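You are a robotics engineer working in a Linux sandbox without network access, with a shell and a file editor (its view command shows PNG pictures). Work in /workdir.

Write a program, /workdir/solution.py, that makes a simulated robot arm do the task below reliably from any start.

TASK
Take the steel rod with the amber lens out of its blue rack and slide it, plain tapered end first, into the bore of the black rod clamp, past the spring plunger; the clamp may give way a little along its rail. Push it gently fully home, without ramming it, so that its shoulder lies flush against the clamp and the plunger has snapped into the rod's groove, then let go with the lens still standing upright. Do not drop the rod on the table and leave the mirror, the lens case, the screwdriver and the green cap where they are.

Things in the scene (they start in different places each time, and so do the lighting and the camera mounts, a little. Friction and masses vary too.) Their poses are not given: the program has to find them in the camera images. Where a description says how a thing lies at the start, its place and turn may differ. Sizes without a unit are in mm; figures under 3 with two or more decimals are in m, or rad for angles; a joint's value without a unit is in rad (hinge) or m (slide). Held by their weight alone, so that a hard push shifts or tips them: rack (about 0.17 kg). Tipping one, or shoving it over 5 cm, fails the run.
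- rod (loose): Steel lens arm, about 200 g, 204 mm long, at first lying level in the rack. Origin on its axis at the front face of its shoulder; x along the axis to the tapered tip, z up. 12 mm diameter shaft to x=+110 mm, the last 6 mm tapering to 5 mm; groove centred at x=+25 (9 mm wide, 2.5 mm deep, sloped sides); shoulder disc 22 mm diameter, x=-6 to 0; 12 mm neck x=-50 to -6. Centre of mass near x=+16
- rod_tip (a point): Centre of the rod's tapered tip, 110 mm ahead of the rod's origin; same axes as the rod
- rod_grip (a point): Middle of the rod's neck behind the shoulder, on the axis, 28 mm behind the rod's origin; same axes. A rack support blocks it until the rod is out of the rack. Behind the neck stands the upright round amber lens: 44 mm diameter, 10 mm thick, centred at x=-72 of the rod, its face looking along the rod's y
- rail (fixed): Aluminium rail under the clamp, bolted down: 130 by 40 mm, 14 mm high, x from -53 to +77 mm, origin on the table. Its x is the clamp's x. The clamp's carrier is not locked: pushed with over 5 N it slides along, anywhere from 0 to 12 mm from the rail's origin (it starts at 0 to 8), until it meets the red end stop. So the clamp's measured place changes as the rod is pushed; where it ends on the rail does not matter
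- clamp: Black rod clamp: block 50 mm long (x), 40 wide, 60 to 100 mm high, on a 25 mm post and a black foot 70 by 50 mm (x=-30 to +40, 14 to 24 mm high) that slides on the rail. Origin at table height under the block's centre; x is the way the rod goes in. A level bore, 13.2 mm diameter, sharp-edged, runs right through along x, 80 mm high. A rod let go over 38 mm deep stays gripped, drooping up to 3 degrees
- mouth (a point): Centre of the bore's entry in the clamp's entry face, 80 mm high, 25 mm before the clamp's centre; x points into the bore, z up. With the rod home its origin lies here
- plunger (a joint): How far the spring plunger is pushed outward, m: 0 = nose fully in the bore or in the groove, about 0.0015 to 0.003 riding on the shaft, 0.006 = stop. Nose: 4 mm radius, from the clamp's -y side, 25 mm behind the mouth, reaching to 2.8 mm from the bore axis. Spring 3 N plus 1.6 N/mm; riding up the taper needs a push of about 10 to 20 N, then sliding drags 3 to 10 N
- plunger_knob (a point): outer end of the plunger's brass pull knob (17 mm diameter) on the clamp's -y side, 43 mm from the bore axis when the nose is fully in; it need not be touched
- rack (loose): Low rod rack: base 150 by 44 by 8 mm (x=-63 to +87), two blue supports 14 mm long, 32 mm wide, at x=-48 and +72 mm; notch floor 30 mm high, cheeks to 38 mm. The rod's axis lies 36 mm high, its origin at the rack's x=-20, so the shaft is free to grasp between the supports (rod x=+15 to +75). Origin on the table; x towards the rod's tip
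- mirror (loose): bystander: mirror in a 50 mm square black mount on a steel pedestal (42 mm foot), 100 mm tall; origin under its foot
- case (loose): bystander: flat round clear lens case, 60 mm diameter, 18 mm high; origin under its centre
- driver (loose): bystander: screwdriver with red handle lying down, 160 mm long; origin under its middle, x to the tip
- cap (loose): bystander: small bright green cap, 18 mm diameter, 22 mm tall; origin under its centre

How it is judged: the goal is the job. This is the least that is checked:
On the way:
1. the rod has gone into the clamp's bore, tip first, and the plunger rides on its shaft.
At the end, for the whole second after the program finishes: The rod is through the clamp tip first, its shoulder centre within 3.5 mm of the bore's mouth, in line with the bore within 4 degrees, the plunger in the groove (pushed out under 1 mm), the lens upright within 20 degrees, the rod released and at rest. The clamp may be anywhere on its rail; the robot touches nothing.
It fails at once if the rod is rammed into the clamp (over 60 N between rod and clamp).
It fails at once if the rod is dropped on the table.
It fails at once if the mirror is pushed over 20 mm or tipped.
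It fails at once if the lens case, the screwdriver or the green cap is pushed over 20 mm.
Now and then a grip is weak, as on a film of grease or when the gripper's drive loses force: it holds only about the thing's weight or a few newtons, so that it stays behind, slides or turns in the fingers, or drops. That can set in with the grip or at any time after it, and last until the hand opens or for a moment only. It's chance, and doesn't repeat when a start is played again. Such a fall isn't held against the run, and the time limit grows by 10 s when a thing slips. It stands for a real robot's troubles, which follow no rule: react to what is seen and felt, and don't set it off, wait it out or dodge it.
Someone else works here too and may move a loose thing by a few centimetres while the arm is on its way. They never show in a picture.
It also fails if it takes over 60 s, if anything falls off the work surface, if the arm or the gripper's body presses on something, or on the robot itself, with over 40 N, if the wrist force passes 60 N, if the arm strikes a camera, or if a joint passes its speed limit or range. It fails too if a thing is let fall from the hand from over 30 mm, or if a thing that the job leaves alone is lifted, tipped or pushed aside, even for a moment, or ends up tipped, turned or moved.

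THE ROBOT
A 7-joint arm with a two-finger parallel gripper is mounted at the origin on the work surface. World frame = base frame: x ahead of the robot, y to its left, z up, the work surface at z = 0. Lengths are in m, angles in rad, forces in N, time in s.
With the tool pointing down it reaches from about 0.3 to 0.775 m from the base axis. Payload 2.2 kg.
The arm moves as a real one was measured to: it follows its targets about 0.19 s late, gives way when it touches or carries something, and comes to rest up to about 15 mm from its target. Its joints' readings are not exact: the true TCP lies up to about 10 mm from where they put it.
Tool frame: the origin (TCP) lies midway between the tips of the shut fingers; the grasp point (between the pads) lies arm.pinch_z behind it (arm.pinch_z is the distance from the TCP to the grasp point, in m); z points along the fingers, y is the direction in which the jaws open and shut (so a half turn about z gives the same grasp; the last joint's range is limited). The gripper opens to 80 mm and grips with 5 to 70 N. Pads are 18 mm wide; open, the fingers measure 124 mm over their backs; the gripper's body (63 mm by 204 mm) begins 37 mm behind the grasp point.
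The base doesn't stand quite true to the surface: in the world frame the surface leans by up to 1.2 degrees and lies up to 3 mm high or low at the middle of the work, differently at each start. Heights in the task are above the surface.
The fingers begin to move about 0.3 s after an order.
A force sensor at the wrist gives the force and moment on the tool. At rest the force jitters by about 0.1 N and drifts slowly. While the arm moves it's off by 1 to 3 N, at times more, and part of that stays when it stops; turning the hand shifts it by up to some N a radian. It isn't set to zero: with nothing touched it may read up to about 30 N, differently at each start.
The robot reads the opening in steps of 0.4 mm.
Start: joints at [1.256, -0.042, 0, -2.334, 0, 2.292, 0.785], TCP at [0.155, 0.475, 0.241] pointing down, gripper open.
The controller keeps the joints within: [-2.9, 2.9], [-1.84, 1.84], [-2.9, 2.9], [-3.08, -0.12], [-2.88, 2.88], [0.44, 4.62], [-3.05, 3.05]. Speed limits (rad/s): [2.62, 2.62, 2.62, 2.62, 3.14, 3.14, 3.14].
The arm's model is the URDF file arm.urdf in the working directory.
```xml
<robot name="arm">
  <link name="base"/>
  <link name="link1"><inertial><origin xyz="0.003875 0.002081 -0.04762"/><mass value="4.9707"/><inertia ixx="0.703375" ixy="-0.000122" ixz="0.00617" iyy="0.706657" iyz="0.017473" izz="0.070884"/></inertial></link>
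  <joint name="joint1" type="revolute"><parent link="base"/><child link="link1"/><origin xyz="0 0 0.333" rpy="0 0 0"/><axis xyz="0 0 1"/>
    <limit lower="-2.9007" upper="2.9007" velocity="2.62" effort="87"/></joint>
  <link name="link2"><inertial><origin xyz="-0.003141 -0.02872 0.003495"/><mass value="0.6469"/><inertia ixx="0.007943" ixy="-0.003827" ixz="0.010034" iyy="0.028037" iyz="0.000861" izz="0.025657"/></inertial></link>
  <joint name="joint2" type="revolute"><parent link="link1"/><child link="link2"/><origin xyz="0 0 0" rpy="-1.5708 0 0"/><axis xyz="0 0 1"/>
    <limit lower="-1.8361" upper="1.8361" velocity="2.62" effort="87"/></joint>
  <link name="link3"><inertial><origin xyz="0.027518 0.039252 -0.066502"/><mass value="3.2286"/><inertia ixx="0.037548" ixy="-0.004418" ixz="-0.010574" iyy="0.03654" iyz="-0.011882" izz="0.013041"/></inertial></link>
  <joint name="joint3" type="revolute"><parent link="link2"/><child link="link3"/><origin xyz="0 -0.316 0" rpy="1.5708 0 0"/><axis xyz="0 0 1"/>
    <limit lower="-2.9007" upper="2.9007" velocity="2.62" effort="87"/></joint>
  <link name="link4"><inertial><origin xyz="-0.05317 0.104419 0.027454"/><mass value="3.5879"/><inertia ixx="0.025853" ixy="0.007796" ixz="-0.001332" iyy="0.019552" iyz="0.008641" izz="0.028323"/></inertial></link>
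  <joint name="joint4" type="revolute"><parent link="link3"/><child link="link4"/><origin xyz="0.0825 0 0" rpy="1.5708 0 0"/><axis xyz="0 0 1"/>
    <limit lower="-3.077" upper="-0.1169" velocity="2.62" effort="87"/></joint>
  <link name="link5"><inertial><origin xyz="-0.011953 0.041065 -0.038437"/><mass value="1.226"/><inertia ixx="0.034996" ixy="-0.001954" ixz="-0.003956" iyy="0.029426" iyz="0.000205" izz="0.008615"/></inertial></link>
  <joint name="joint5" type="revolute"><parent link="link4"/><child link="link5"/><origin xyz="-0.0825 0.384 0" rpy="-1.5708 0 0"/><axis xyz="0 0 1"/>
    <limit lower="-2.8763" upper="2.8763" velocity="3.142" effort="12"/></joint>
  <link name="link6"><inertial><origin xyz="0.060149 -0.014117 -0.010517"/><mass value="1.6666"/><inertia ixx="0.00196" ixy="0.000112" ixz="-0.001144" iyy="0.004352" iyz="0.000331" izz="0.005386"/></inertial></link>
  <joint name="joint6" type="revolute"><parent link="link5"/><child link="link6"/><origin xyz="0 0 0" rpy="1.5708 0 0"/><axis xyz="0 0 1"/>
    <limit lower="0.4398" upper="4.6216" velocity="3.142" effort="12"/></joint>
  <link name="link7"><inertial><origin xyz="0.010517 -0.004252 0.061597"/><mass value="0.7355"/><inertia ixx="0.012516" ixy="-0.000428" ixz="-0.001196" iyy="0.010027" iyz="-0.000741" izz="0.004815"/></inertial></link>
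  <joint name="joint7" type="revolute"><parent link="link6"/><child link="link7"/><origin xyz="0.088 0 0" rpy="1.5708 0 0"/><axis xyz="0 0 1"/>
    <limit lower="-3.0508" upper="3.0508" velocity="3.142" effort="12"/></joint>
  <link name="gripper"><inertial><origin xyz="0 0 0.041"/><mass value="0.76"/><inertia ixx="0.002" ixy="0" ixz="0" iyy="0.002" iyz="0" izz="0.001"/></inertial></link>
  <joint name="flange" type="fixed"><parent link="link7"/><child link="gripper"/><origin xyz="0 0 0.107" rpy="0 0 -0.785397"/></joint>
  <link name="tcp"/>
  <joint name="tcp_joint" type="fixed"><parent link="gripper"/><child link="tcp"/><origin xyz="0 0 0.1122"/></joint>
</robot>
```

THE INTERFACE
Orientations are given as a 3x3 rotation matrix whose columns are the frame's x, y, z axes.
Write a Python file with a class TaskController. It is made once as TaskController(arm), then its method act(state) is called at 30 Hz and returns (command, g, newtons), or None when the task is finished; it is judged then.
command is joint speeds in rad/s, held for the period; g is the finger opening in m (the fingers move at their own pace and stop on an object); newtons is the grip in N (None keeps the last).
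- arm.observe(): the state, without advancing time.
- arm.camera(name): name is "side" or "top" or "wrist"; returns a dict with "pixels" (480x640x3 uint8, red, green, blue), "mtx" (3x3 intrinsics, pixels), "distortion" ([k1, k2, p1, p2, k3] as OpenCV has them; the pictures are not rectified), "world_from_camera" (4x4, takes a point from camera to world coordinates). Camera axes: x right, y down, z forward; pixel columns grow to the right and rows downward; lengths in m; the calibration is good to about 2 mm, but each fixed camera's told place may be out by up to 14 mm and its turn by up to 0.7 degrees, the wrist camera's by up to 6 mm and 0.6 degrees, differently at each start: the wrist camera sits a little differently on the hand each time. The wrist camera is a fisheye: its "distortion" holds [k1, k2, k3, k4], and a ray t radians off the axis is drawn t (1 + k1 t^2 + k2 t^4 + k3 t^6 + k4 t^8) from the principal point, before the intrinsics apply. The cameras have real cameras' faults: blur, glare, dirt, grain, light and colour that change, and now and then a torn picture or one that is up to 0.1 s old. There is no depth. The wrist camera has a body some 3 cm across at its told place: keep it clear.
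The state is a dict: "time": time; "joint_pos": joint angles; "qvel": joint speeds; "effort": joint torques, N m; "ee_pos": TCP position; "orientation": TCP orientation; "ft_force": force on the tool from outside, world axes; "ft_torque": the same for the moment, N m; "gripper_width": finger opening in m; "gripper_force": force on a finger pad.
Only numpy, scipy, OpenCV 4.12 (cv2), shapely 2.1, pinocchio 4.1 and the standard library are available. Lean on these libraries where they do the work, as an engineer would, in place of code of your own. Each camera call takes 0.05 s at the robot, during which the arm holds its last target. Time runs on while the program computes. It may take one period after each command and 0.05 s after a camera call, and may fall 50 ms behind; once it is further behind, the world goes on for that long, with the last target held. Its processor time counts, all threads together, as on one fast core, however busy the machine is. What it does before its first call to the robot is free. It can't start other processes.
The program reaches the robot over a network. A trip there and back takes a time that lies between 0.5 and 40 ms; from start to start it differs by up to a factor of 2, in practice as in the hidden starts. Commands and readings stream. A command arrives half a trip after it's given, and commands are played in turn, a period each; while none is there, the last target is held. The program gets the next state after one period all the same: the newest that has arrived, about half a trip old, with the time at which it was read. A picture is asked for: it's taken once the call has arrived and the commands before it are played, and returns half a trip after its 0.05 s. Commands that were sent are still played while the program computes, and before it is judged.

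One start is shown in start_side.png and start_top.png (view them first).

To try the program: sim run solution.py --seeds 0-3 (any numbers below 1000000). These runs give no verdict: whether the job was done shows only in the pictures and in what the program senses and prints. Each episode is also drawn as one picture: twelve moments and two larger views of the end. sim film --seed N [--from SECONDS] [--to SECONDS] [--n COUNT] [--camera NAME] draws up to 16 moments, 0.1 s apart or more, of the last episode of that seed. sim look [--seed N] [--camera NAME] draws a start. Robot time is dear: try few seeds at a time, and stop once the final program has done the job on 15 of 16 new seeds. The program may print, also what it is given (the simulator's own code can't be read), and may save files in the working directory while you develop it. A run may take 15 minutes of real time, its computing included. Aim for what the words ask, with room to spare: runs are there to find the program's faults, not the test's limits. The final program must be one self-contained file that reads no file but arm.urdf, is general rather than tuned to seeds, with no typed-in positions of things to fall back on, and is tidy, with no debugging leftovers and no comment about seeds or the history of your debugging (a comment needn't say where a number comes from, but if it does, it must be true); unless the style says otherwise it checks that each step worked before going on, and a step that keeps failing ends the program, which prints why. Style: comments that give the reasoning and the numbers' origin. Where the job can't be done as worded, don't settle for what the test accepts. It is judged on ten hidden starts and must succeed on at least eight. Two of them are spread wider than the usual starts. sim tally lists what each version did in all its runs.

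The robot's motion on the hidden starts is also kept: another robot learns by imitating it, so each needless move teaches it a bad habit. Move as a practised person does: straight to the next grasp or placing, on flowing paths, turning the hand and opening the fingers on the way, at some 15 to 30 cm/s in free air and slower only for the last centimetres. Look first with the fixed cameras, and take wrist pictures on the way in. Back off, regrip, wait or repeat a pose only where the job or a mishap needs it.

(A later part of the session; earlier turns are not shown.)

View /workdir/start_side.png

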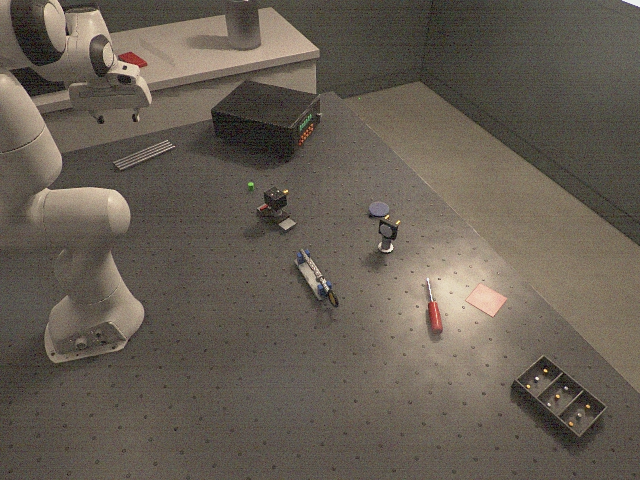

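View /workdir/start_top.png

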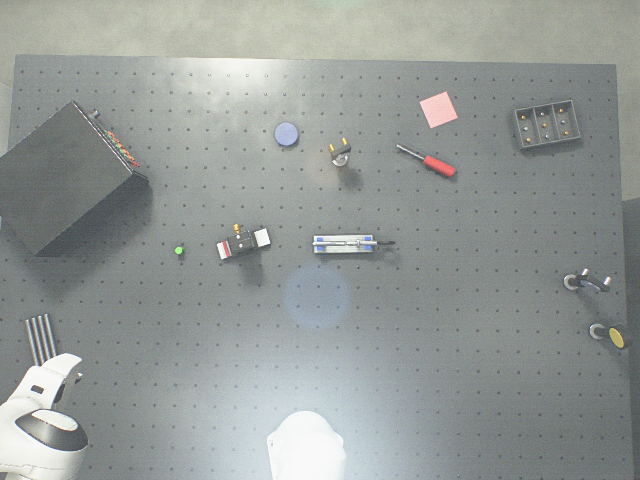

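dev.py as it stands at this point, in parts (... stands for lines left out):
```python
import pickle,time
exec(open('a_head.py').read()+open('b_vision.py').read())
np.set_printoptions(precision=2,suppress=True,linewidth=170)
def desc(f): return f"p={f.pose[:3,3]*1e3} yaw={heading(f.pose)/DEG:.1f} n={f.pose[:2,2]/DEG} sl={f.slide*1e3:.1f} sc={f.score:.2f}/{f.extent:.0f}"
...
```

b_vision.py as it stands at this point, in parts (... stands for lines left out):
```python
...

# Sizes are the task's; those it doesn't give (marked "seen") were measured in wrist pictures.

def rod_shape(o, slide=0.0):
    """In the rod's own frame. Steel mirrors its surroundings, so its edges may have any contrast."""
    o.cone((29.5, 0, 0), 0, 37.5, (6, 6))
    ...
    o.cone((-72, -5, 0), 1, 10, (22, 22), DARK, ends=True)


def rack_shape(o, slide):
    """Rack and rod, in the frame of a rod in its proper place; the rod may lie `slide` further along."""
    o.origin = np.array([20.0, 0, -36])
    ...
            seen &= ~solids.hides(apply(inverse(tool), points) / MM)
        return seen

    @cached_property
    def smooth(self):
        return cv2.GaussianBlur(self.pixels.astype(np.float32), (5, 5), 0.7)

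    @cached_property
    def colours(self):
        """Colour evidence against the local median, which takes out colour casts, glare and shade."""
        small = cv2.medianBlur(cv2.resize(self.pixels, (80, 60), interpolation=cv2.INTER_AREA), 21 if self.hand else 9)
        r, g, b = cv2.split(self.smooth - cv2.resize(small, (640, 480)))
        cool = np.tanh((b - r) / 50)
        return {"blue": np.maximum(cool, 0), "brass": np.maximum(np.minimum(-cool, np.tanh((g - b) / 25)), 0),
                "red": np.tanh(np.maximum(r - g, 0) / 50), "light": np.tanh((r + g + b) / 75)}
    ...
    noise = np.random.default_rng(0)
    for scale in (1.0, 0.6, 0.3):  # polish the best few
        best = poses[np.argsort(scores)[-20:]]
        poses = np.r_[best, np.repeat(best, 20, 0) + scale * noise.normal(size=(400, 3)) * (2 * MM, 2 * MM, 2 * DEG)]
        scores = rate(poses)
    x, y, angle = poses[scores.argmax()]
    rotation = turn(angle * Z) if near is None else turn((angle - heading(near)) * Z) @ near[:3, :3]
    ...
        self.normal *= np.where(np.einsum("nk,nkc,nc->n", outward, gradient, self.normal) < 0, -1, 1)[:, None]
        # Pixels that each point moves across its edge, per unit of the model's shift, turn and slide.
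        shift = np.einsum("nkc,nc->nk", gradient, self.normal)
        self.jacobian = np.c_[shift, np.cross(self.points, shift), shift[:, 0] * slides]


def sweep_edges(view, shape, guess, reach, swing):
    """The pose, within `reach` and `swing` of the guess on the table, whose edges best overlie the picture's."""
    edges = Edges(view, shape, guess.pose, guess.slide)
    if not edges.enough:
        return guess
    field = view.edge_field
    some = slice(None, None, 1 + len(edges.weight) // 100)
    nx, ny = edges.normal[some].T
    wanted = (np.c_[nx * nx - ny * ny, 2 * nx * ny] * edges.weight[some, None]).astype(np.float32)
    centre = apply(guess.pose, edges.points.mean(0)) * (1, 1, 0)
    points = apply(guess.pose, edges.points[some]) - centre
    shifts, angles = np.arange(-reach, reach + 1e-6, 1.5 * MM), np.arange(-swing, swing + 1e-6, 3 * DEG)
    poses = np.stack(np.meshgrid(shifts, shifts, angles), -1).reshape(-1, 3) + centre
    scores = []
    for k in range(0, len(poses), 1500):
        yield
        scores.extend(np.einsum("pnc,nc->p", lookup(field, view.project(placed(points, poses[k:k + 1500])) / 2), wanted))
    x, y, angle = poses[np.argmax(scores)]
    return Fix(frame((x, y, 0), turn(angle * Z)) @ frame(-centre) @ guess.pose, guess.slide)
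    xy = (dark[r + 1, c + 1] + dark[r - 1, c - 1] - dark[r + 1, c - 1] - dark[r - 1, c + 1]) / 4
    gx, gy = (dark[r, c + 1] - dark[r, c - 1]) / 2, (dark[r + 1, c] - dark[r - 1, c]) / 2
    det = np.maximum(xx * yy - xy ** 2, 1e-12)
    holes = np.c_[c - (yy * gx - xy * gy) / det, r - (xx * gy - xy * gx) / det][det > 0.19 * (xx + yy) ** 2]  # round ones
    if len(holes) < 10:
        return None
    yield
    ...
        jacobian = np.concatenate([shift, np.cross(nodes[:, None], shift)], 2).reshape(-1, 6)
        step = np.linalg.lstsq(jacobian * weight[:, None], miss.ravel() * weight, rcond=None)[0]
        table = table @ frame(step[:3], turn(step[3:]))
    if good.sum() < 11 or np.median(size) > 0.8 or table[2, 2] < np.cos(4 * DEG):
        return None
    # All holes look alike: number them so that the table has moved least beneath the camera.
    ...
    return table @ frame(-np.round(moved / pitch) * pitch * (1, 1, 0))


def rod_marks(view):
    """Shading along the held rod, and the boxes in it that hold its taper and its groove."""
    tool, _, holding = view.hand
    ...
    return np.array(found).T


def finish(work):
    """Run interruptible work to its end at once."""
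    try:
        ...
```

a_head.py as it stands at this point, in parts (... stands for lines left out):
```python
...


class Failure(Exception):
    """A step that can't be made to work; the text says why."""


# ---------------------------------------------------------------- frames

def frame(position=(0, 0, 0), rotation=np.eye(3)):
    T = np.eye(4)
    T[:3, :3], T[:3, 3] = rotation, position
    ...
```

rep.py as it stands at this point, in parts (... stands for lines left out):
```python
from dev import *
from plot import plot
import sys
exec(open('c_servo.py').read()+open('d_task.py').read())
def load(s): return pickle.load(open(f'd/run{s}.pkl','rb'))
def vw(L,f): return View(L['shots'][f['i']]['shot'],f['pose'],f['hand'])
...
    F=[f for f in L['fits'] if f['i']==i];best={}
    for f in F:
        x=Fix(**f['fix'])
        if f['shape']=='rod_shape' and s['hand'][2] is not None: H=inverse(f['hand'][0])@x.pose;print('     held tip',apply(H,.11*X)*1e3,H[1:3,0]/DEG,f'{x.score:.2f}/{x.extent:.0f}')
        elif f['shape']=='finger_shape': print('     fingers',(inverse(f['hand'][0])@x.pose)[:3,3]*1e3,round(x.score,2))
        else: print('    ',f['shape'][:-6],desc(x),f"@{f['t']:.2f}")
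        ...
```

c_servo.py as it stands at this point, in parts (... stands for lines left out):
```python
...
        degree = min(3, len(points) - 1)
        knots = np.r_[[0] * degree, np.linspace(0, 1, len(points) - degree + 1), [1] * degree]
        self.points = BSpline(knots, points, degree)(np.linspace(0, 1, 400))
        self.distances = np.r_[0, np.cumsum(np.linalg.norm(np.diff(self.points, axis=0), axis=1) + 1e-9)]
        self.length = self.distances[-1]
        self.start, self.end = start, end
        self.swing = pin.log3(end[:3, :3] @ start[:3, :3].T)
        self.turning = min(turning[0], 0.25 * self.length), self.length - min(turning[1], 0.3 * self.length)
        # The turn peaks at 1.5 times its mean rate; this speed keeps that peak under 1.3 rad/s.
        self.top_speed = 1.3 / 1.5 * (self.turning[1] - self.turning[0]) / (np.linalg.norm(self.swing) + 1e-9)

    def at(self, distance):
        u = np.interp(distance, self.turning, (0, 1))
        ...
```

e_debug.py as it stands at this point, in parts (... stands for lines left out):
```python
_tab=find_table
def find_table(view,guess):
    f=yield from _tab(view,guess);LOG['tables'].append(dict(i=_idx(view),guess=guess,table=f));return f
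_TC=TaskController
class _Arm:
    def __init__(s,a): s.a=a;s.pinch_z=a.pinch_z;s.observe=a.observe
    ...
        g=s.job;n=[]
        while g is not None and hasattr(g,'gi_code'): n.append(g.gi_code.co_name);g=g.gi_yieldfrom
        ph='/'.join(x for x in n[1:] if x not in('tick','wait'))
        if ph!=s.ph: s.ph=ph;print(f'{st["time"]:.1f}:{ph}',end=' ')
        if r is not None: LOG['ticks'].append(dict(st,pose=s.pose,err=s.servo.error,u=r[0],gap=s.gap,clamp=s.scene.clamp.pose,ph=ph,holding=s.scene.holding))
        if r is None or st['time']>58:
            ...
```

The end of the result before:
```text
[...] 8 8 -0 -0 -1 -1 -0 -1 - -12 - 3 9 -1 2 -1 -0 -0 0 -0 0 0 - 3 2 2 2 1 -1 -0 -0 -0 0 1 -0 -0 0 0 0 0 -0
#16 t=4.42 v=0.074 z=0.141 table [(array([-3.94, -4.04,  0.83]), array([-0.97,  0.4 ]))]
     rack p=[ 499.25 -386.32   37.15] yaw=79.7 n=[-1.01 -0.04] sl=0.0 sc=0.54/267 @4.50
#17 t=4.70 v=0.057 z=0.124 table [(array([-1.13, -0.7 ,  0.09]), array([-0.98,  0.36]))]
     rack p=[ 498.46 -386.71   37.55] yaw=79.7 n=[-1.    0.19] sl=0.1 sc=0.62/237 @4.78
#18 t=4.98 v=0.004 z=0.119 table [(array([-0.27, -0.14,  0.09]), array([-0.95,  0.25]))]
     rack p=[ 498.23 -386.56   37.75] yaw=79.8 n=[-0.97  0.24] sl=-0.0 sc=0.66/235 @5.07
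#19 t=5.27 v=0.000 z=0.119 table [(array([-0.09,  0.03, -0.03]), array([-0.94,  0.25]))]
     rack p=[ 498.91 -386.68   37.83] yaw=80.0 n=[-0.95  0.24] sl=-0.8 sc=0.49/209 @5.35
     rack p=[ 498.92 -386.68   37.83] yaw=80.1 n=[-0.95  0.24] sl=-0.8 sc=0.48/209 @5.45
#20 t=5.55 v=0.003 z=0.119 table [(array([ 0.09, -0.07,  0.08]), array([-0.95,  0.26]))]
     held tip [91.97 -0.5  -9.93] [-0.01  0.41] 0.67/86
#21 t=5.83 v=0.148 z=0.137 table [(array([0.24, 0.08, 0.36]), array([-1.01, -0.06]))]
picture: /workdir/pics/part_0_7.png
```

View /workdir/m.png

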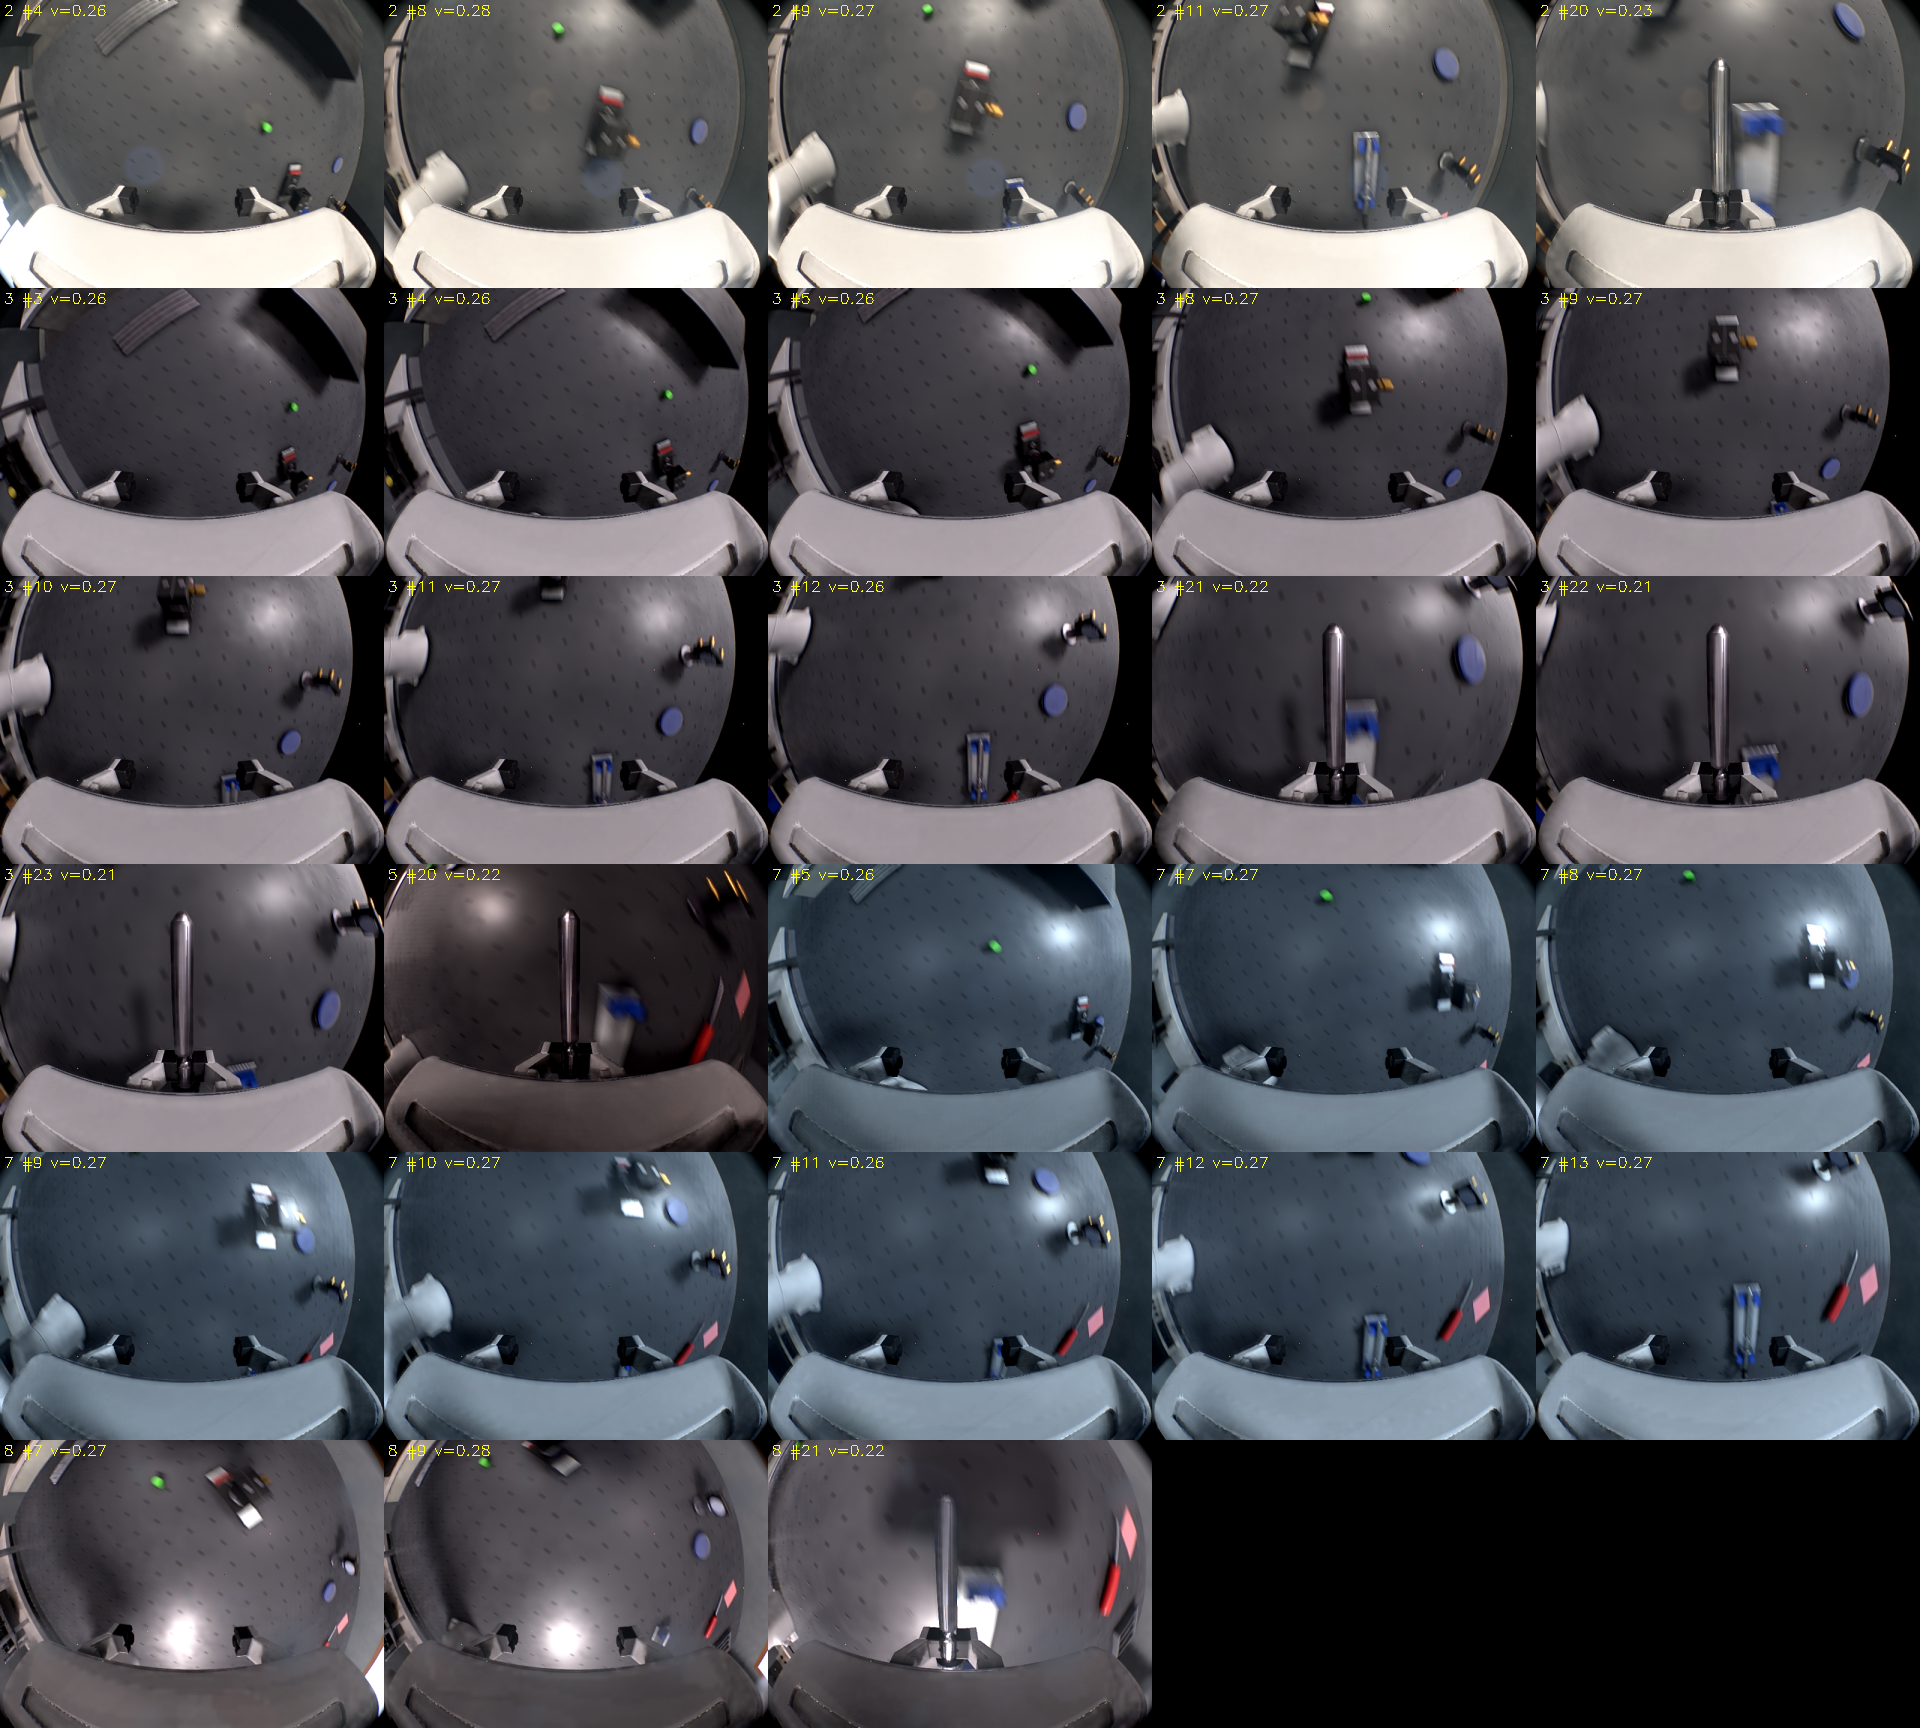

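```bash
cd /workdir; python - <<'E'
s=open('b_vision.py').read()
s=s.replace('''        poses = np.r_[best, np.repeat(best, 20, 0) + scale * noise.normal(size=(400, 3)) * (2 * MM, 2 * MM, 2 * DEG)]
''','''        poses = np.r_[best, noise.normal(np.repeat(best, 20, 0), scale * np.array([2 * MM, 2 * MM, 2 * DEG]))]
''')
s=s.replace('''    holes = np.c_[c - (yy * gx - xy * gy) / det, r - (xx * gy - xy * gx) / det][det > 0.19 * (xx + yy) ** 2]  # round ones
''','''    smeared = view.speed > 0.12  # motion blur draws the holes out and makes their places less sure
    holes = np.c_[c - (yy * gx - xy * gy) / det, r - (xx * gy - xy * gx) / det]
    holes = holes[det > (0.07 if smeared else 0.18) * (xx + yy) ** 2]  # a round spot has 0.25, a line 0
''').replace("np.median(size) > 0.8 or","np.median(size) > (1.2 if smeared else 0.8) or")
a=s.index("def rod_shape");b=s.index("def rack_shape")
s=s[:a]+'''def lens_shape(o, slide=0.0):
    """In the rod's frame: a black ring around amber glass of 17 mm radius (seen)."""
    o.cone((-72, -5, 0), 1, 10, (22, 22), DARK, ends=True)
    if abs(o.eye[1]) > 0.25 * np.linalg.norm(o.eye):
        o.arc(np.array([-72, np.copysign(5, o.eye[1]), 0]), 1, 17, BRASS)


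def steel_shape(o, slide=0.0, flanks=1.0):
    """The rod without its lens. Steel mirrors its surroundings, so its edges may have any contrast."""
    for start, length in ((-50, 44), (0, 20.5), (29.5, 37.5), (67, 37)):
        o.cone((start, 0, 0), 0, length, (6, 6), weight=flanks)
    o.cone((-6, 0, 0), 0, 6, (11, 11), ends=True)
    o.cone((22.5, 0, 0), 0, 5, (3.5, 3.5))
    o.cone((104, 0, 0), 0, 6, (6, 2.5), weight=2)
    o.line((110, -2.5, 0), (110, 2.5, 0), X, ANY, 2)


def rod_shape(o, slide=0.0):
    steel_shape(o)
    lens_shape(o)


def bored_shape(o, slide):
    """The rod, with the clamp's block hiding the 50 mm of it that begin at `slide`. The flanks count little
    here, as they look the same at any depth."""
    o.box((slide, -20, -20), (slide + 50, 20, 21), weight=0)
    steel_shape(o, flanks=0.2)


'''+s[b:]
a=s.index("def rod_marks");b=s.index("def finish")
s=s[:a]+'''def rod_shift(before, after):
    """How the rod has moved in the fingers between two pictures, from how its taper and its groove have moved.
    Returns the move (in the rod's frame), the larger shift in pixels, and how alike the marks look (up to 1)."""
    rod = before.hand[0] @ before.hand[2]
    view = View(before.shot, before.told, before.hand)
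    shifts, likeness, rows = [], [], []
    for near, far in ((97, 111), (13, 34)):
        corners = np.array([(x, y, 3) for x in (near, far) for y in (-4.5, 4.5)]) * MM
        uv = view.project(apply(rod, corners)).round().astype(int).clip(45, (594, 434))
        (u0, v0), (u1, v1) = uv.min(0), uv.max(0) + 1
        match = cv2.matchTemplate(after.shading[v0 - 30:v1 + 30, u0 - 3:u1 + 3], before.shading[v0:v1, u0:u1],
                                  cv2.TM_CCOEFF_NORMED).max(1)
        k = 1 + match[1:-1].argmax()
        low, top, high = match[k - 1:k + 2]
        shifts.append(k - 30 + np.clip(0.5 * (high - low) / max(2 * top - low - high, 1e-6), -1, 1))
        likeness.append(top)
        middle = corners.mean(0)
        here, along, up = view.project(apply(rod, np.array([middle, middle + MM * X, middle + MM * Z])))[:, 1]
        rows.append([along - here, up - here, (up - here) * (middle[0] / MM - 17) * DEG])
    # Two marks can't settle three unknowns. Weight is the main load, so the rod is taken to be likelier to
    # sink (3 mm) or to tip about the pads (1.5 degrees) than to slide lengthwise (0.7 mm).
    rows, prior = np.array(rows), np.diag([0.7, 3, 1.5]) ** 2
    noise = np.diag([0.25 if alike > 0.6 else 1e4 for alike in likeness])
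    along, up, tip = prior @ rows.T @ np.linalg.solve(rows @ prior @ rows.T + noise, shifts)
    move = frame(np.array([17 + along, 0, up]) * MM, turn(-tip * DEG * Y)) @ frame(-17 * MM * X)
    return move, np.abs(shifts), np.array(likeness)


'''+s[b:]
s=s.replace("the larger shift in pixels, and how alike the marks look (up to 1)","and for each mark its shift in pixels and its likeness (up to 1)")
s=s.replace('''    @cached_property
    def colours''','''    @cached_property
    def shading(self):
        """Change of brightness down the picture, which is along a held rod."""
        return cv2.Sobel(cv2.GaussianBlur(cv2.sqrt(self.pixels[..., 1].astype(np.float32) + 5), (0, 0), 1.2), -1, 0, 1)

    @cached_property
    def colours''')
s=s.replace('''shift[:, 0] * slides]


def sweep''','''shift[:, 0] * slides]
        nx, ny = self.normal.T
        self.wanted = (np.c_[nx * nx - ny * ny, 2 * nx * ny] * self.weight[:, None]).astype(np.float32)  # of edge_field


def fit_best(view, shape, guesses, spread, keep=4):
    """Rank many guesses by how well their edges overlie the picture's, fit the first few, return the best."""
    overlaps = []
    for k, guess in enumerate(guesses):
        edges = Edges(view, shape, guess.pose, guess.slide)
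        overlaps.append((lookup(view.edge_field, edges.uv[None] / 2) * edges.wanted).sum() if edges.enough else -np.inf)
        if k % 3 == 0:
            yield
    fits = []
    for k in np.argsort(overlaps)[-keep:]:
        fits.append((yield from fit_edges(view, shape, guesses[k], spread)))
    return max(fits, key=lambda fix: fix.evidence)


def sweep''')
s=s.replace('''    nx, ny = edges.normal[some].T
    wanted = (np.c_[nx * nx - ny * ny, 2 * nx * ny] * edges.weight[some, None]).astype(np.float32)
''','''    wanted = edges.wanted[some]
''')
open('b_vision.py','w').write(s)
s=open('a_head.py').read()
s=s.replace('''says why."""
''','''says why."""


class Setback(Exception):
    """A mishap after which the job can be taken up again."""
''')
open('a_head.py','w').write(s)

s=open('d_task.py').read()
a=s.index("def seated_shape");b=s.index("class Scene")
s=s[:a]+s[b:]
s=s.replace('''        self.holding = None  # the held rod's pose in the tool frame
        self.depth = None  # of the tip in the bore, once the rod is let go there
''','''        # The rod is in the rack unless one of these three says otherwise.
        self.holding = None  # its pose in the tool frame
        self.depth = None  # of its tip in the bore, once let go there
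        self.fallen = None  # its pose where it fell
        self.tilt = 0.0  # of the lens about the rod; all rod poses leave it out
        self.held_view = None  # the last picture of the held rod
        self.weakened = 0  # for how many more pictures a felt loss of grip force may show as slip
        self.slipped = 0.0  # how far the rod has been seen to move in the fingers
''')
s=s.replace("(5 + 5 * calm) * MM","(6 + 12 * calm) * MM")
s=s.replace('''    def survey(self''','''    @property
    def rod(self):
        """Where the rod lies while it is not held."""
        if self.depth is not None:
            return self.clamp.pose @ rod_in_bore(self.depth)
        return self.rack.pose @ frame(self.rack.slide * X) if self.fallen is None else self.fallen

    def survey(self''')
a=s.index("    def see_way_to_clamp");b=s.index("    def obstacles")
s=s[:a]+'''    def see_way_to_clamp(self, view):
        if self.held_view:
            move, shifts, likeness = rod_shift(self.held_view, view)
            # Highlights wander a pixel or two as the hand moves; so little counts only if the grip felt weak.
            if self.weakened or ((shifts > 2.5) & (likeness > 0.75)).any():
                self.holding = self.holding @ move
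                marks = np.array([SHAFT_GRIP * X, TIP * X])
                self.slipped += np.linalg.norm(apply(move, marks) - marks, axis=1).max()
            if likeness.max() < 0.5:
                self.slipped = np.inf
        self.held_view, self.weakened = view, max(self.weakened - 1, 0)
        yield
        levelled = yield from self.see_table(view)
        yield from self.see_clamp(view, levelled)
        # The outline gives the rod's place sideways. Its height is better known from where it was picked up.
        tool, gap, _ = view.hand
        fix = yield from fit_edges(View(view.shot, view.told, (tool, gap, None)), steel_shape, Fix(tool @ self.holding),
                                   (0.1, 0.3, 0, 0, 0, 0.2, 0), (17, 0, 0))
        if fix.score > TRUSTED:
            self.holding = inverse(tool) @ fix.pose

    def see_rod_in_bore(self, view):
        """How far the clamp has slid and how deep the rod is in it. Returns whether the rod was made out."""
        yield from self.see_table(view)
        slid = [Fix(self.clamp.pose @ frame(d * X), self.clamp.slide - d) for d in np.arange(0, 12.5) * MM]
        fix = yield from fit_best(view, clamp_shape, slid, (1.5, 2, 0.5, 0.05, 0.05, 0.7, 1.5), keep=1)
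        if fix.score > TRUSTED:
            self.clamp = fix

        def at(depth):
            return Fix(self.clamp.pose @ rod_in_bore(depth), TIP - depth)

        spread = 1.5, 0.7, 0.5, 0, 0.3, 0.7, 0
        fix = yield from fit_edges(view, bored_shape, at(self.depth), spread)
        if fix.score < 0.5 or self.weakened:
            other = yield from fit_best(view, bored_shape, [at(d) for d in np.arange(20, 111, 2) * MM], spread)
            fix = max(fix, other, key=lambda f: f.evidence)
        if fix.score < TRUSTED or fix.evidence < 4:
            return False
        self.depth = min((inverse(self.clamp.pose) @ fix.pose @ frame(TIP * X))[0, 3], TIP)
        return True

    def see_tilt(self, view):
        """The lens is dark on a dark table, so the tilt believed so far yields only to a clearly better fit."""
        def at(tilt):
            return Fix(self.rod @ frame(rotation=turn(tilt * X)))

        spread = 1, 1, 1, 5, 0, 0.5, 0
        fix = yield from fit_edges(view, lens_shape, at(self.tilt), spread)
        other = yield from fit_best(view, lens_shape, [at(t) for t in np.arange(-85, 90, 10) * DEG], spread, keep=2)
        if other.score > TRUSTED and other.evidence > fix.evidence + 4:
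            fix = other
        if fix.score > TRUSTED:
            self.tilt = (pin.log3((inverse(self.rod) @ fix.pose)[:3, :3])[0] + np.pi / 2) % np.pi - np.pi / 2

    def see_result(self, view):
        seen = yield from self.see_rod_in_bore(view)
        yield from self.see_tilt(view)
        return seen

    def see_rod_in_rack(self, view):
        """Has the lost rod dropped back into its notches?"""
        yield from self.see_way_to_rack(view)
        guesses = [Fix(self.rack.pose @ frame(d * X), 1.0) for d in np.arange(-16, 17, 2) * MM]
        fix = yield from fit_best(view, bored_shape, guesses, (1.5, 0.6, 0.3, 0, 0, 0.4, 0))
        if fix.score < 0.45:
            return False
        self.fallen, self.rack.slide = None, (inverse(self.rack.pose) @ fix.pose)[0, 3]
        return True

    def see_fallen_rod(self, view):
        yield from self.see_table(view)
        return False

'''+s[b:]
s=s.replace('''        self.clock, self.dt = 0.0, DT
''','''        self.roll = 0.0  # of the hand about the rod
        self.firm_time = 0.0  # when the pads last pressed with their full force
        self.clock, self.dt = 0.0, DT
        self.camera_mount = None
''')
s=s.replace('''        self.forces.append(self.state["ft_force"])
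''','''        self.forces.append(self.state["ft_force"])
        if self.state["gripper_force"] > 0.85 * self.GRIP:
            self.firm_time = self.time
        elif self.gap == 0:
            self.scene.weakened = 2
''')
s=s.replace("self.result = watcher, None, None, None\n","self.result = watcher, None, None, None\n        self.shot_time = -np.inf\n")
s=s.replace('''end_speed=0.0, may_go=lambda left: True):''','''end_speed=0.0, may_go=lambda left: True):''')
s=s.replace('''can hold the hand back."""
        done = pace = 0.0
''','''can hold the hand back. If it
        raises a Setback, the hand first brakes gently along the path."""
        done, pace, trouble = 0.0, 0.0, None
''').replace('''            if not may_go(left) or unbent > 0.5 * left + 1.5 * MM:
''','''            try:
                free = not trouble and may_go(left)
            except Setback as why:
                free, trouble = False, why
            if trouble and pace == 0:
                raise trouble
            if not free or unbent > 0.5 * left + 1.5 * MM:
''').replace('''        raise Failure("the wrist camera gives no steady''','''        raise Setback("the wrist camera gives no steady''')
a=s.index("    def push(self");b=s.index("    def grasp_pose")
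s=s[:a]+'''    def push(self, start, distance, speed, limit):
        """Slide the rod up to `distance` along the bore, on the line through the tool pose `start`. `speed` and
        the force `limit` are functions of the distance gone. Across the bore the arm stays soft, so the bore
        guides the rod. Returns how far the hand went and whether it met a stop."""
        axis, weight, line_up = self.scene.clamp.pose[:3, 0], self.load, Path(self.pose, start)
        zero = np.median(self.forces, axis=0)  # the sensor's offset, freshly taken since it drifts
        planned = felt = 0.0
        trail = deque(maxlen=6)
        begun = self.time
        while True:
            self.check_held()
            gone = (self.state["ee_pos"] - start[:3, 3]) @ axis
            felt += 0.4 * (max((zero - self.state["ft_force"]) @ axis, 0) - felt)
            trail.append(gone)
            stopped = felt > 0.8 * limit(gone) and len(trail) == trail.maxlen and np.ptp(trail) < 0.4 * MM
            if stopped or gone > distance - 3 * MM or self.time > begun + 6:
                return gone, stopped
            # Answering half the resistance directly halves the spring's wind-up, and so the lurch when it ends.
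            self.load, self.pushing = weight + 0.5 * felt * axis, (axis, limit(gone))
            planned = min(planned + speed(gone) * self.dt, gone + 25 * MM, distance + 0.5 * felt / Servo.PUSH_STIFFNESS)
            self.pose = frame(planned * axis) @ line_up.at(line_up.length * min(1, (self.time - begun) / 0.4))
            yield from self.tick()

    def ease_off(self):
        """Take the push away over 0.3 s, and stay where the hand has got to."""
        if self.pushing:
            axis, limit = self.pushing
            for share in np.linspace(1, 0, 9):
                self.pushing = axis, limit * share ** 2
                yield from self.tick()
        self.load, self.pushing, self.pose = self.load * Z, None, self.tool
        self.servo.rest_at(self.state["joint_pos"])

    def let_go(self, gap, watcher=None):
        """The fingers need 0.3 s to start, just the time to ease off. `watcher` gets one sharp picture then."""
        self.gap = gap
        yield from self.ease_off()
        self.scene.holding, self.load = None, np.zeros(3)
        self.watch(None)
        self.shooting = watcher
        yield from self.tick()
        yield from self.wait(2, lambda: self.state["gripper_width"] > 13 * MM and self.analysis is None)
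        if self.state["gripper_width"] <= 13 * MM:
            raise Failure("the fingers don't open")
        return self.result

    def check_held(self):
        """On the rod the fingers read 10 to 12 mm; less means it is out, or going."""
        if self.state["gripper_width"] < 8 * MM:
            raise Setback("the rod has slipped out of the fingers")

    def pressing(self, zero):
        """Has the hand come down on something? The sensor errs by some 3 N in motion."""
        return np.mean(list(self.forces)[-3:], axis=0)[2] - zero[2] > 9

'''+s[b:]
a=s.index("    def close(self");b=s.index("    def way_to_bore")
s=s[:a]+'''    def close(self):
        self.gap = 0.0
        widths = deque([np.inf], maxlen=5)

        def shut():  # a weak drive never reaches its force, but the fingers do stop
            widths.append(self.state["gripper_width"])
            return self.state["gripper_force"] > 0.85 * self.GRIP or max(widths) < 12.5 * MM

        yield from self.wait(1.3, shut)
        if not 8 * MM < self.state["gripper_width"] < 14 * MM:
            raise Setback("the fingers did not shut on the rod")
        self.scene.weakened = 0

    def turn_to(self, roll):
        """Note a roll of the hand that takes the held rod, and so the lens, along."""
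        self.scene.tilt += roll - self.roll
        self.roll = roll

    # ------------------------------------------------------------ steps

    def way_down(self, end):
        """A curve that comes down on `end` from above, passing over the clamp if it starts far off."""
        start, place = self.pose[:3, 3], end[:3, 3]
        across = np.linalg.norm((place - start)[:2])
        if across < 0.2:
            rise = min(1.5 * across, 0.06)
            return Path(self.pose, end, [place + rise * Z, place + rise / 2 * Z], (0, 0.03))
        halfway = (start + place + 0.15 * Z) / 2
        halfway[:2] *= max(1, 0.42 / np.linalg.norm(halfway[:2]))  # round the base, not across it
        return Path(self.pose, end, [halfway, place + 0.15 * Z, place + 0.06 * Z], (0, 0.1))

    def pick(self):
        """Grip the shaft, in the rack or where the rod fell."""
        scene = self.scene
        self.roll = self.free_roll(scene.rod, SHAFT_GRIP)
        zero = self.state["ft_force"]

        def goal():
            if self.pose[2, 3] - scene.rod[2, 3] > 0.06:
                self.roll = self.free_roll(scene.rod, SHAFT_GRIP)
            return self.grasp_pose(scene.rod, SHAFT_GRIP, self.roll)

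        def may_go(left):
            nonlocal zero
            if left > 0.07:
                zero = np.median(self.forces, axis=0)
            elif self.pressing(zero):
                raise Setback("the hand came down on something")
            if left < 0.2:  # the order to shut goes out early, as the fingers need 0.3 s to start
                arriving = np.linalg.norm(goal()[:3, 3] - self.pose[:3, 3]) < 8 * MM
                self.gap = min(self.gap, 0.0 if arriving else 0.05)
            return left > 0.05 or scene.rack_range < 0.27

        self.watch(scene.see_way_to_rack if scene.fallen is None else scene.see_way_to_fallen)
        yield from self.travel(self.way_down(goal()), goal, creep=(0.025, 0.06), may_go=may_go)
        yield from self.close()
        scene.holding = inverse(self.tool) @ scene.rod @ frame(rotation=turn(self.roll * X))
        scene.held_view, scene.slipped = None, 0.0

'''+s[b:]
s=s.replace("via = [(start + top) / 2, top + 5 * MM * Z,","via = [(start + top) / 2, top - 8 * MM * Z, top + 10 * MM * Z,")
a=s.index("    def insert(self")
s=s[:a]+'''    def carry(self):
        """Lift the rod and bring its tip before the mouth, arriving at the speed of the push that follows."""
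        scene = self.scene
        self.turn_to(self.free_roll(scene.clamp.pose, SHAFT_GRIP - 75 * MM, self.roll if scene.fallen is None else 0.0))
        scene.clamp_range = max(scene.clamp_range, 0.2)  # it has to be seen afresh from close by

        def goal():
            return scene.clamp.pose @ frame(-(TIP + self.RUN_IN) * X, turn(self.roll * X)) @ inverse(scene.holding)

        def may_go(left):
            self.check_held()
            # A grip that stays weak won't get the rod past the plunger. At the very start a new one costs little.
            if self.time - self.firm_time > (0.0 if path.length - left < 0.02 else 0.3):
                raise Setback("the grip is weak")
            if scene.slipped > 5 * MM:
                raise Setback("the rod has shifted in the fingers")
            return left > 8 * MM or scene.clamp_range < 0.14

        path = self.way_to_bore(goal())
        self.load = self.ROD_WEIGHT * Z
        self.watch(scene.see_way_to_clamp)
        yield from self.travel(path, goal, speed=0.22, creep=(0.022, 0.04), end_speed=0.04, may_go=may_go)
        self.watch(None)

    def insert(self):
        """Push the tip 76 mm in, which leaves 7 mm between fingers and clamp, and let go."""
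        scene = self.scene
        # Nothing should resist before the plunger, 25 mm in; passing that may take 20 N.
        gone, _ = yield from self.push(self.pose, self.RUN_IN + 76 * MM, lambda gone: 0.04,
                                       lambda gone: 10 if gone < self.RUN_IN + 18 * MM else 30)
        if gone < self.RUN_IN + 52 * MM:  # the clamp holds the rod from 38 mm, and may have slid 12
            yield from self.ease_off()
            yield from self.travel(Path(self.pose, frame(-(gone + 0.015) * scene.clamp.pose[:3, 0]) @ self.pose), speed=0.06)
            raise Setback("the rod won't go into the bore")
        scene.depth = (inverse(scene.clamp.pose) @ self.tool @ scene.holding)[0, 3] + TIP + 3 * MM  # 3 to come to rest
        return (yield from self.let_go(self.CLEAR_GAP, scene.see_rod_in_bore))

    def neck_pose(self):
        return self.grasp_pose(self.scene.rod, NECK_GRIP, self.roll)

    def find_neck(self):
        """No tip showed behind the clamp, so the rod has slid in the fingers and stopped short. From where
        its neck then is, give or take 15 mm, the shoulder is in plain view."""
        self.scene.depth, self.scene.weakened = 38 * MM, 1
        yield from self.travel(Path(self.pose, self.neck_pose()), speed=0.2)
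        yield from self.wait(0.2)
        if not (yield from self.look(self.scene.see_rod_in_bore)):
            self.scene.depth = None
            raise Setback("the rod is not in the bore")

    def seat(self):
        """Take the rod by its neck, turn the lens upright if it is not, and push the rod home."""
        scene = self.scene
        while True:
            askew = abs(scene.tilt) > 6 * DEG
            self.roll = self.free_roll(scene.rod, NECK_GRIP, scene.tilt if askew else self.roll)
            end = self.neck_pose()

            def may_go(left):
                self.gap = 0.0 if left < 4 * MM else self.gap
                return True

            yield from self.travel(Path(self.pose, end), speed=0.15, may_go=may_go)
            yield from self.close()
            self.load = self.ROD_WEIGHT / 2 * Z  # the clamp carries the rest
            level = scene.clamp.pose @ frame((scene.depth - TIP) * X)
            if askew:
                self.turn_to(self.free_roll(level, NECK_GRIP, self.roll - scene.tilt))
            start = self.grasp_pose(level, NECK_GRIP, self.roll)
            if askew or scene.depth < 50 * MM:  # more than can be put right while pushing
                self.pushing = level[:3, 0], 5.0
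                yield from self.travel(Path(self.pose, start), speed=0.04)
            if abs(scene.tilt) <= 6 * DEG or self.time > 50:
                break
            yield from self.let_go(self.CLEAR_GAP)

        # Beyond home the hand may go on by 12 mm as the clamp slides to its end stop, and by 11 if the
        # fingers slide up to the shoulder. 14 N is more than the rod's drag (10) or the clamp's (5).
        home = TIP - scene.depth
        gone, stopped = yield from self.push(start, home + 30 * MM, lambda gone: 0.045 if gone < home - 14 * MM else 0.025,
                                             lambda gone: 30 if gone < home - 3 * MM else 14)
        scene.depth = min(scene.depth + gone, TIP)
        yield from self.let_go(self.CLEAR_GAP)
        yield from self.travel(Path(self.pose, self.pose @ frame(-0.07 * Z)), speed=0.2)
        yield from self.wait(0.15)
        scene.weakened = 0
        seen = yield from self.look(scene.see_result)
        if scene.depth < TIP - 2.5 * MM or not (seen or stopped):
            raise Setback("the rod is not fully home")
        if abs(scene.tilt) > 14 * DEG:
            raise Setback("the lens is not upright")
        print(f"The rod is home ({'seen' if seen else 'only felt'}): shoulder {(TIP - scene.depth) / MM:.1f} mm "
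              f"from the clamp, lens {abs(scene.tilt) / DEG:.0f} degrees from upright.")

    def put_back(self):
        """Lay the rod down for a new grip: where it was if it has hardly left, otherwise in the rack."""
        scene = self.scene
        if np.linalg.norm((self.tool @ scene.holding - scene.rod)[:2, 3]) > 0.01:
            scene.fallen, scene.rack.slide = None, 0.0
        along = inverse(scene.holding)[0, 3]
        self.turn_to(self.free_roll(scene.rod, along))
        end = self.grasp_pose(scene.rod, along, self.roll)
        rise = min(3 * np.linalg.norm((end - self.pose)[:2, 3]), max(0.055, (self.pose - end)[2, 3]))
        via = [end[:3, 3] + share * rise * Z for share in (1, 0.7, 0.4)]

        def may_go(left):
            self.check_held()
            return True

        yield from self.travel(Path(self.pose, end, via, (0.02, 0.04)), speed=0.18, creep=(0.015, 0.04), may_go=may_go)
        yield from self.wait(0.15)
        yield from self.let_go(self.CLEAR_GAP)
        yield from self.wait(0.5, lambda: self.state["gripper_width"] > 0.02)

    def find_rod(self):
        """Look for the lost rod: first in the rack from where the hand is, then from higher up."""
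        scene = self.scene
        scene.holding = scene.depth = None
        self.gap, self.load = 0.05, np.zeros(3)
        yield from self.wait(1, lambda: self.state["gripper_width"] > 0.03)
        if (yield from self.look(scene.see_rod_in_rack)):
            return
        for height in (0.14, 0.19):
            yield from self.travel(Path(self.pose, frame((height - self.pose[2, 3]) * Z) @ self.pose), speed=0.2)
            yield from self.wait(0.25)
            if (yield from self.look(scene.see_rod_in_rack)) or (yield from self.look(scene.see_fallen_rod)):
                return
        raise Failure("the rod is lost and the wrist camera can't find it")

    def recover(self):
        """Get back to an open hand and a rod whose place is known."""
        scene = self.scene
        self.watch(None)
        if self.pushing:
            yield from self.ease_off()
        if scene.depth is not None:
            yield from self.let_go(self.CLEAR_GAP, scene.see_rod_in_bore)
            return
        if scene.holding is not None:
            try:
                self.check_held()
                return (yield from self.put_back())
            except Setback as why:
                print(f"At {self.time:.1f} s {why}.")
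        yield from self.find_rod()

    def run(self):
        scene = self.scene
        scene.survey(self.arm)
        finish(scene.see_way_to_rack(self.wrist_view()))
        self.state = self.arm.observe()
        self.pose, self.clock = self.tool, self.time - DT
        self.forces.append(self.state["ft_force"])
        self.servo.rest_at(self.state["joint_pos"])
        for tries_left in reversed(range(7)):
            try:
                if scene.depth is None:
                    yield from self.pick()
                    yield from self.carry()
                    if not (yield from self.insert()):
                        yield from self.find_neck()
                yield from self.seat()
                return
            except Setback as why:
                if not tries_left:
                    raise Failure(f"too many setbacks, the last being that {why}") from why
                print(f"At {self.time:.1f} s {why}.")
            yield from self.recover()
'''
s=s.replace("    ROD_WEIGHT = 2.0\n","    ROD_WEIGHT = 2.0  # N\n    CLEAR_GAP = 36 * MM  # lets the fingers pass the 22 mm shoulder\n    RUN_IN = 3 * MM  # the tip is this far before the mouth when carrying becomes pushing\n")
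open('d_task.py','w').write(s)

s=open('c_servo.py').read()
s=s.replace('''        self.distances = np.r_[0, np.cumsum(np.linalg.norm(np.diff(self.points, axis=0), axis=1) + 1e-9)]
        self.length = self.distances[-1]
        self.start, self.end = start, end
        self.swing = pin.log3(end[:3, :3] @ start[:3, :3].T)
''','''        self.start, self.end = start, end
        self.swing = pin.log3(end[:3, :3] @ start[:3, :3].T)
        self.distances = np.r_[0, np.cumsum(np.linalg.norm(np.diff(self.points, axis=0), axis=1) + 1e-9)]
        self.length = max(self.distances[-1], 0.05 * np.linalg.norm(self.swing))  # so a turn on the spot has one too
        self.distances *= self.length / self.distances[-1]
''')
open('c_servo.py','w').write(s)
s=open('e_debug.py').read()
s=s.replace("_TC=TaskController","""_rs=rod_shift
def rod_shift(a,b):
    r=_rs(a,b);LOG.setdefault('shifts',[]).append((NOW[0],*r));return r
_TC=TaskController""").replace("if ph!=s.ph: s.ph=ph;print(f'{st[\"time\"]:.1f}:{ph}',end=' ')","p2='/'.join(ph.split('/')[:1+ph.startswith('recover')])\n        if p2!=s.ph: s.ph=p2;print(f'{st[\"time\"]:.1f}:{p2}',end=' ')")
open('e_debug.py','w').write(s)
s=open('summ.py').read()
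a=s.index("    ref=None");b=s.index("    print(s,")
s=s[:a]+'''    o=[f"{a[0]:.1f},{a[1]:.1f}({b[0]:.1f},{b[1]:.1f})" for _,m,a,b in L.get('shifts',[])]\n'''+s[b:]
open('summ.py','w').write(s)
E
sed -i "s/f\['shape'\]=='rod_shape' and/f['shape']=='steel_shape' and/" rep.py
cat > x_short.py <<'E'
_T2=TaskController
class TaskController(_T2):
    def insert(s):
        yield from s.push(s.pose,s.RUN_IN+24*MM,lambda g:.03,lambda g:3)
        s.scene.depth=.076;s.scene.weakened=1
        return (yield from s.let_go(s.CLEAR_GAP,s.scene.see_rod_in_bore))
E
cat > x_drop.py <<'E'
_T2=TaskController
class TaskController(_T2):
    t0=None;done=False
    def check_held(s):
        if s.t0 is None: s.t0=s.time
        if not s.done and s.time>s.t0+DROP: s.gap=.02;s.firm_time=s.time;s.scene.slipped=0
        if not s.done and s.time>s.t0+DROP+.45: s.done=True;s.scene.holding=None;raise Setback('staged drop')
        super().check_held()
DROP=1.0
E
./go.sh 4 x_short.py; ./go.sh 7 x_drop.py
```

```text
seed 4: ran (19.25 s, 0.23 s of it while the program computed)
  peaks : {'wrist_N': 14.96, 'joint_speed': 0.5}
    0.0:pick 4.9:carry 7.5:insert 9.4:seat At 10.3 s the fingers did not shut on the rod.
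    10.3:recover/let_go 11.0:seat At 11.5 s the fingers did not shut on the rod.
    11.5:recover/let_go 12.2:seat The rod is home (seen): shoulder 0.0 mm from the clamp, lens 1 degrees from upright.
    17.9: 
seed 4 drawn, picture: /workdir/pics/film_27_4.png
1 run
seed 7: ran (8.12 s, 0.05 s of it while the program computed)
  peaks : {'wrist_N': 3.7, 'joint_speed': 0.3}
    0.0:pick 5.3:carry Traceback (most recent call last):
      File "/workdir/dbg.py", line 1480, in act
        try: r=super().act(st)
               ~~~~~~~~~~~^^^^
      File "/workdir/dbg.py", line 1037, in act
        return next(self.job, None)
      File "/workdir/dbg.py", line 1442, in run
        yield from self.carry()
      File "/workdir/dbg.py", line 1305, in carry
        yield from self.travel(path, goal, speed=0.22, creep=(0.022, 0.04), end_speed=0.04, may_go=may_go)
      File "/workdir/dbg.py", line 1136, in travel
        yield from self.tick()
      File "/workdir/dbg.py", line 1075, in tick
        next(self.analysis)
        ~~~~^^^^^^^^^^^^^^^
      File "/workdir/dbg.py", line 936, in see_way_to_clamp
        fix = yield from fit_edges(View(view.shot, view.told, (tool, gap, None)), steel_shape, Fix(tool @ self.holding),
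                                                                                                   ~~~~~^~~~~~~~~~~~~~
    ValueError: matmul: Input operand 1 does not have enough dimensions (has 0, gufunc core with signature (n?,k),(k,m?)->(n?,m?) requires 1)
    
    6.8: 
seed 7 drawn, picture: /workdir/pics/film_28_7.png
1 run
```

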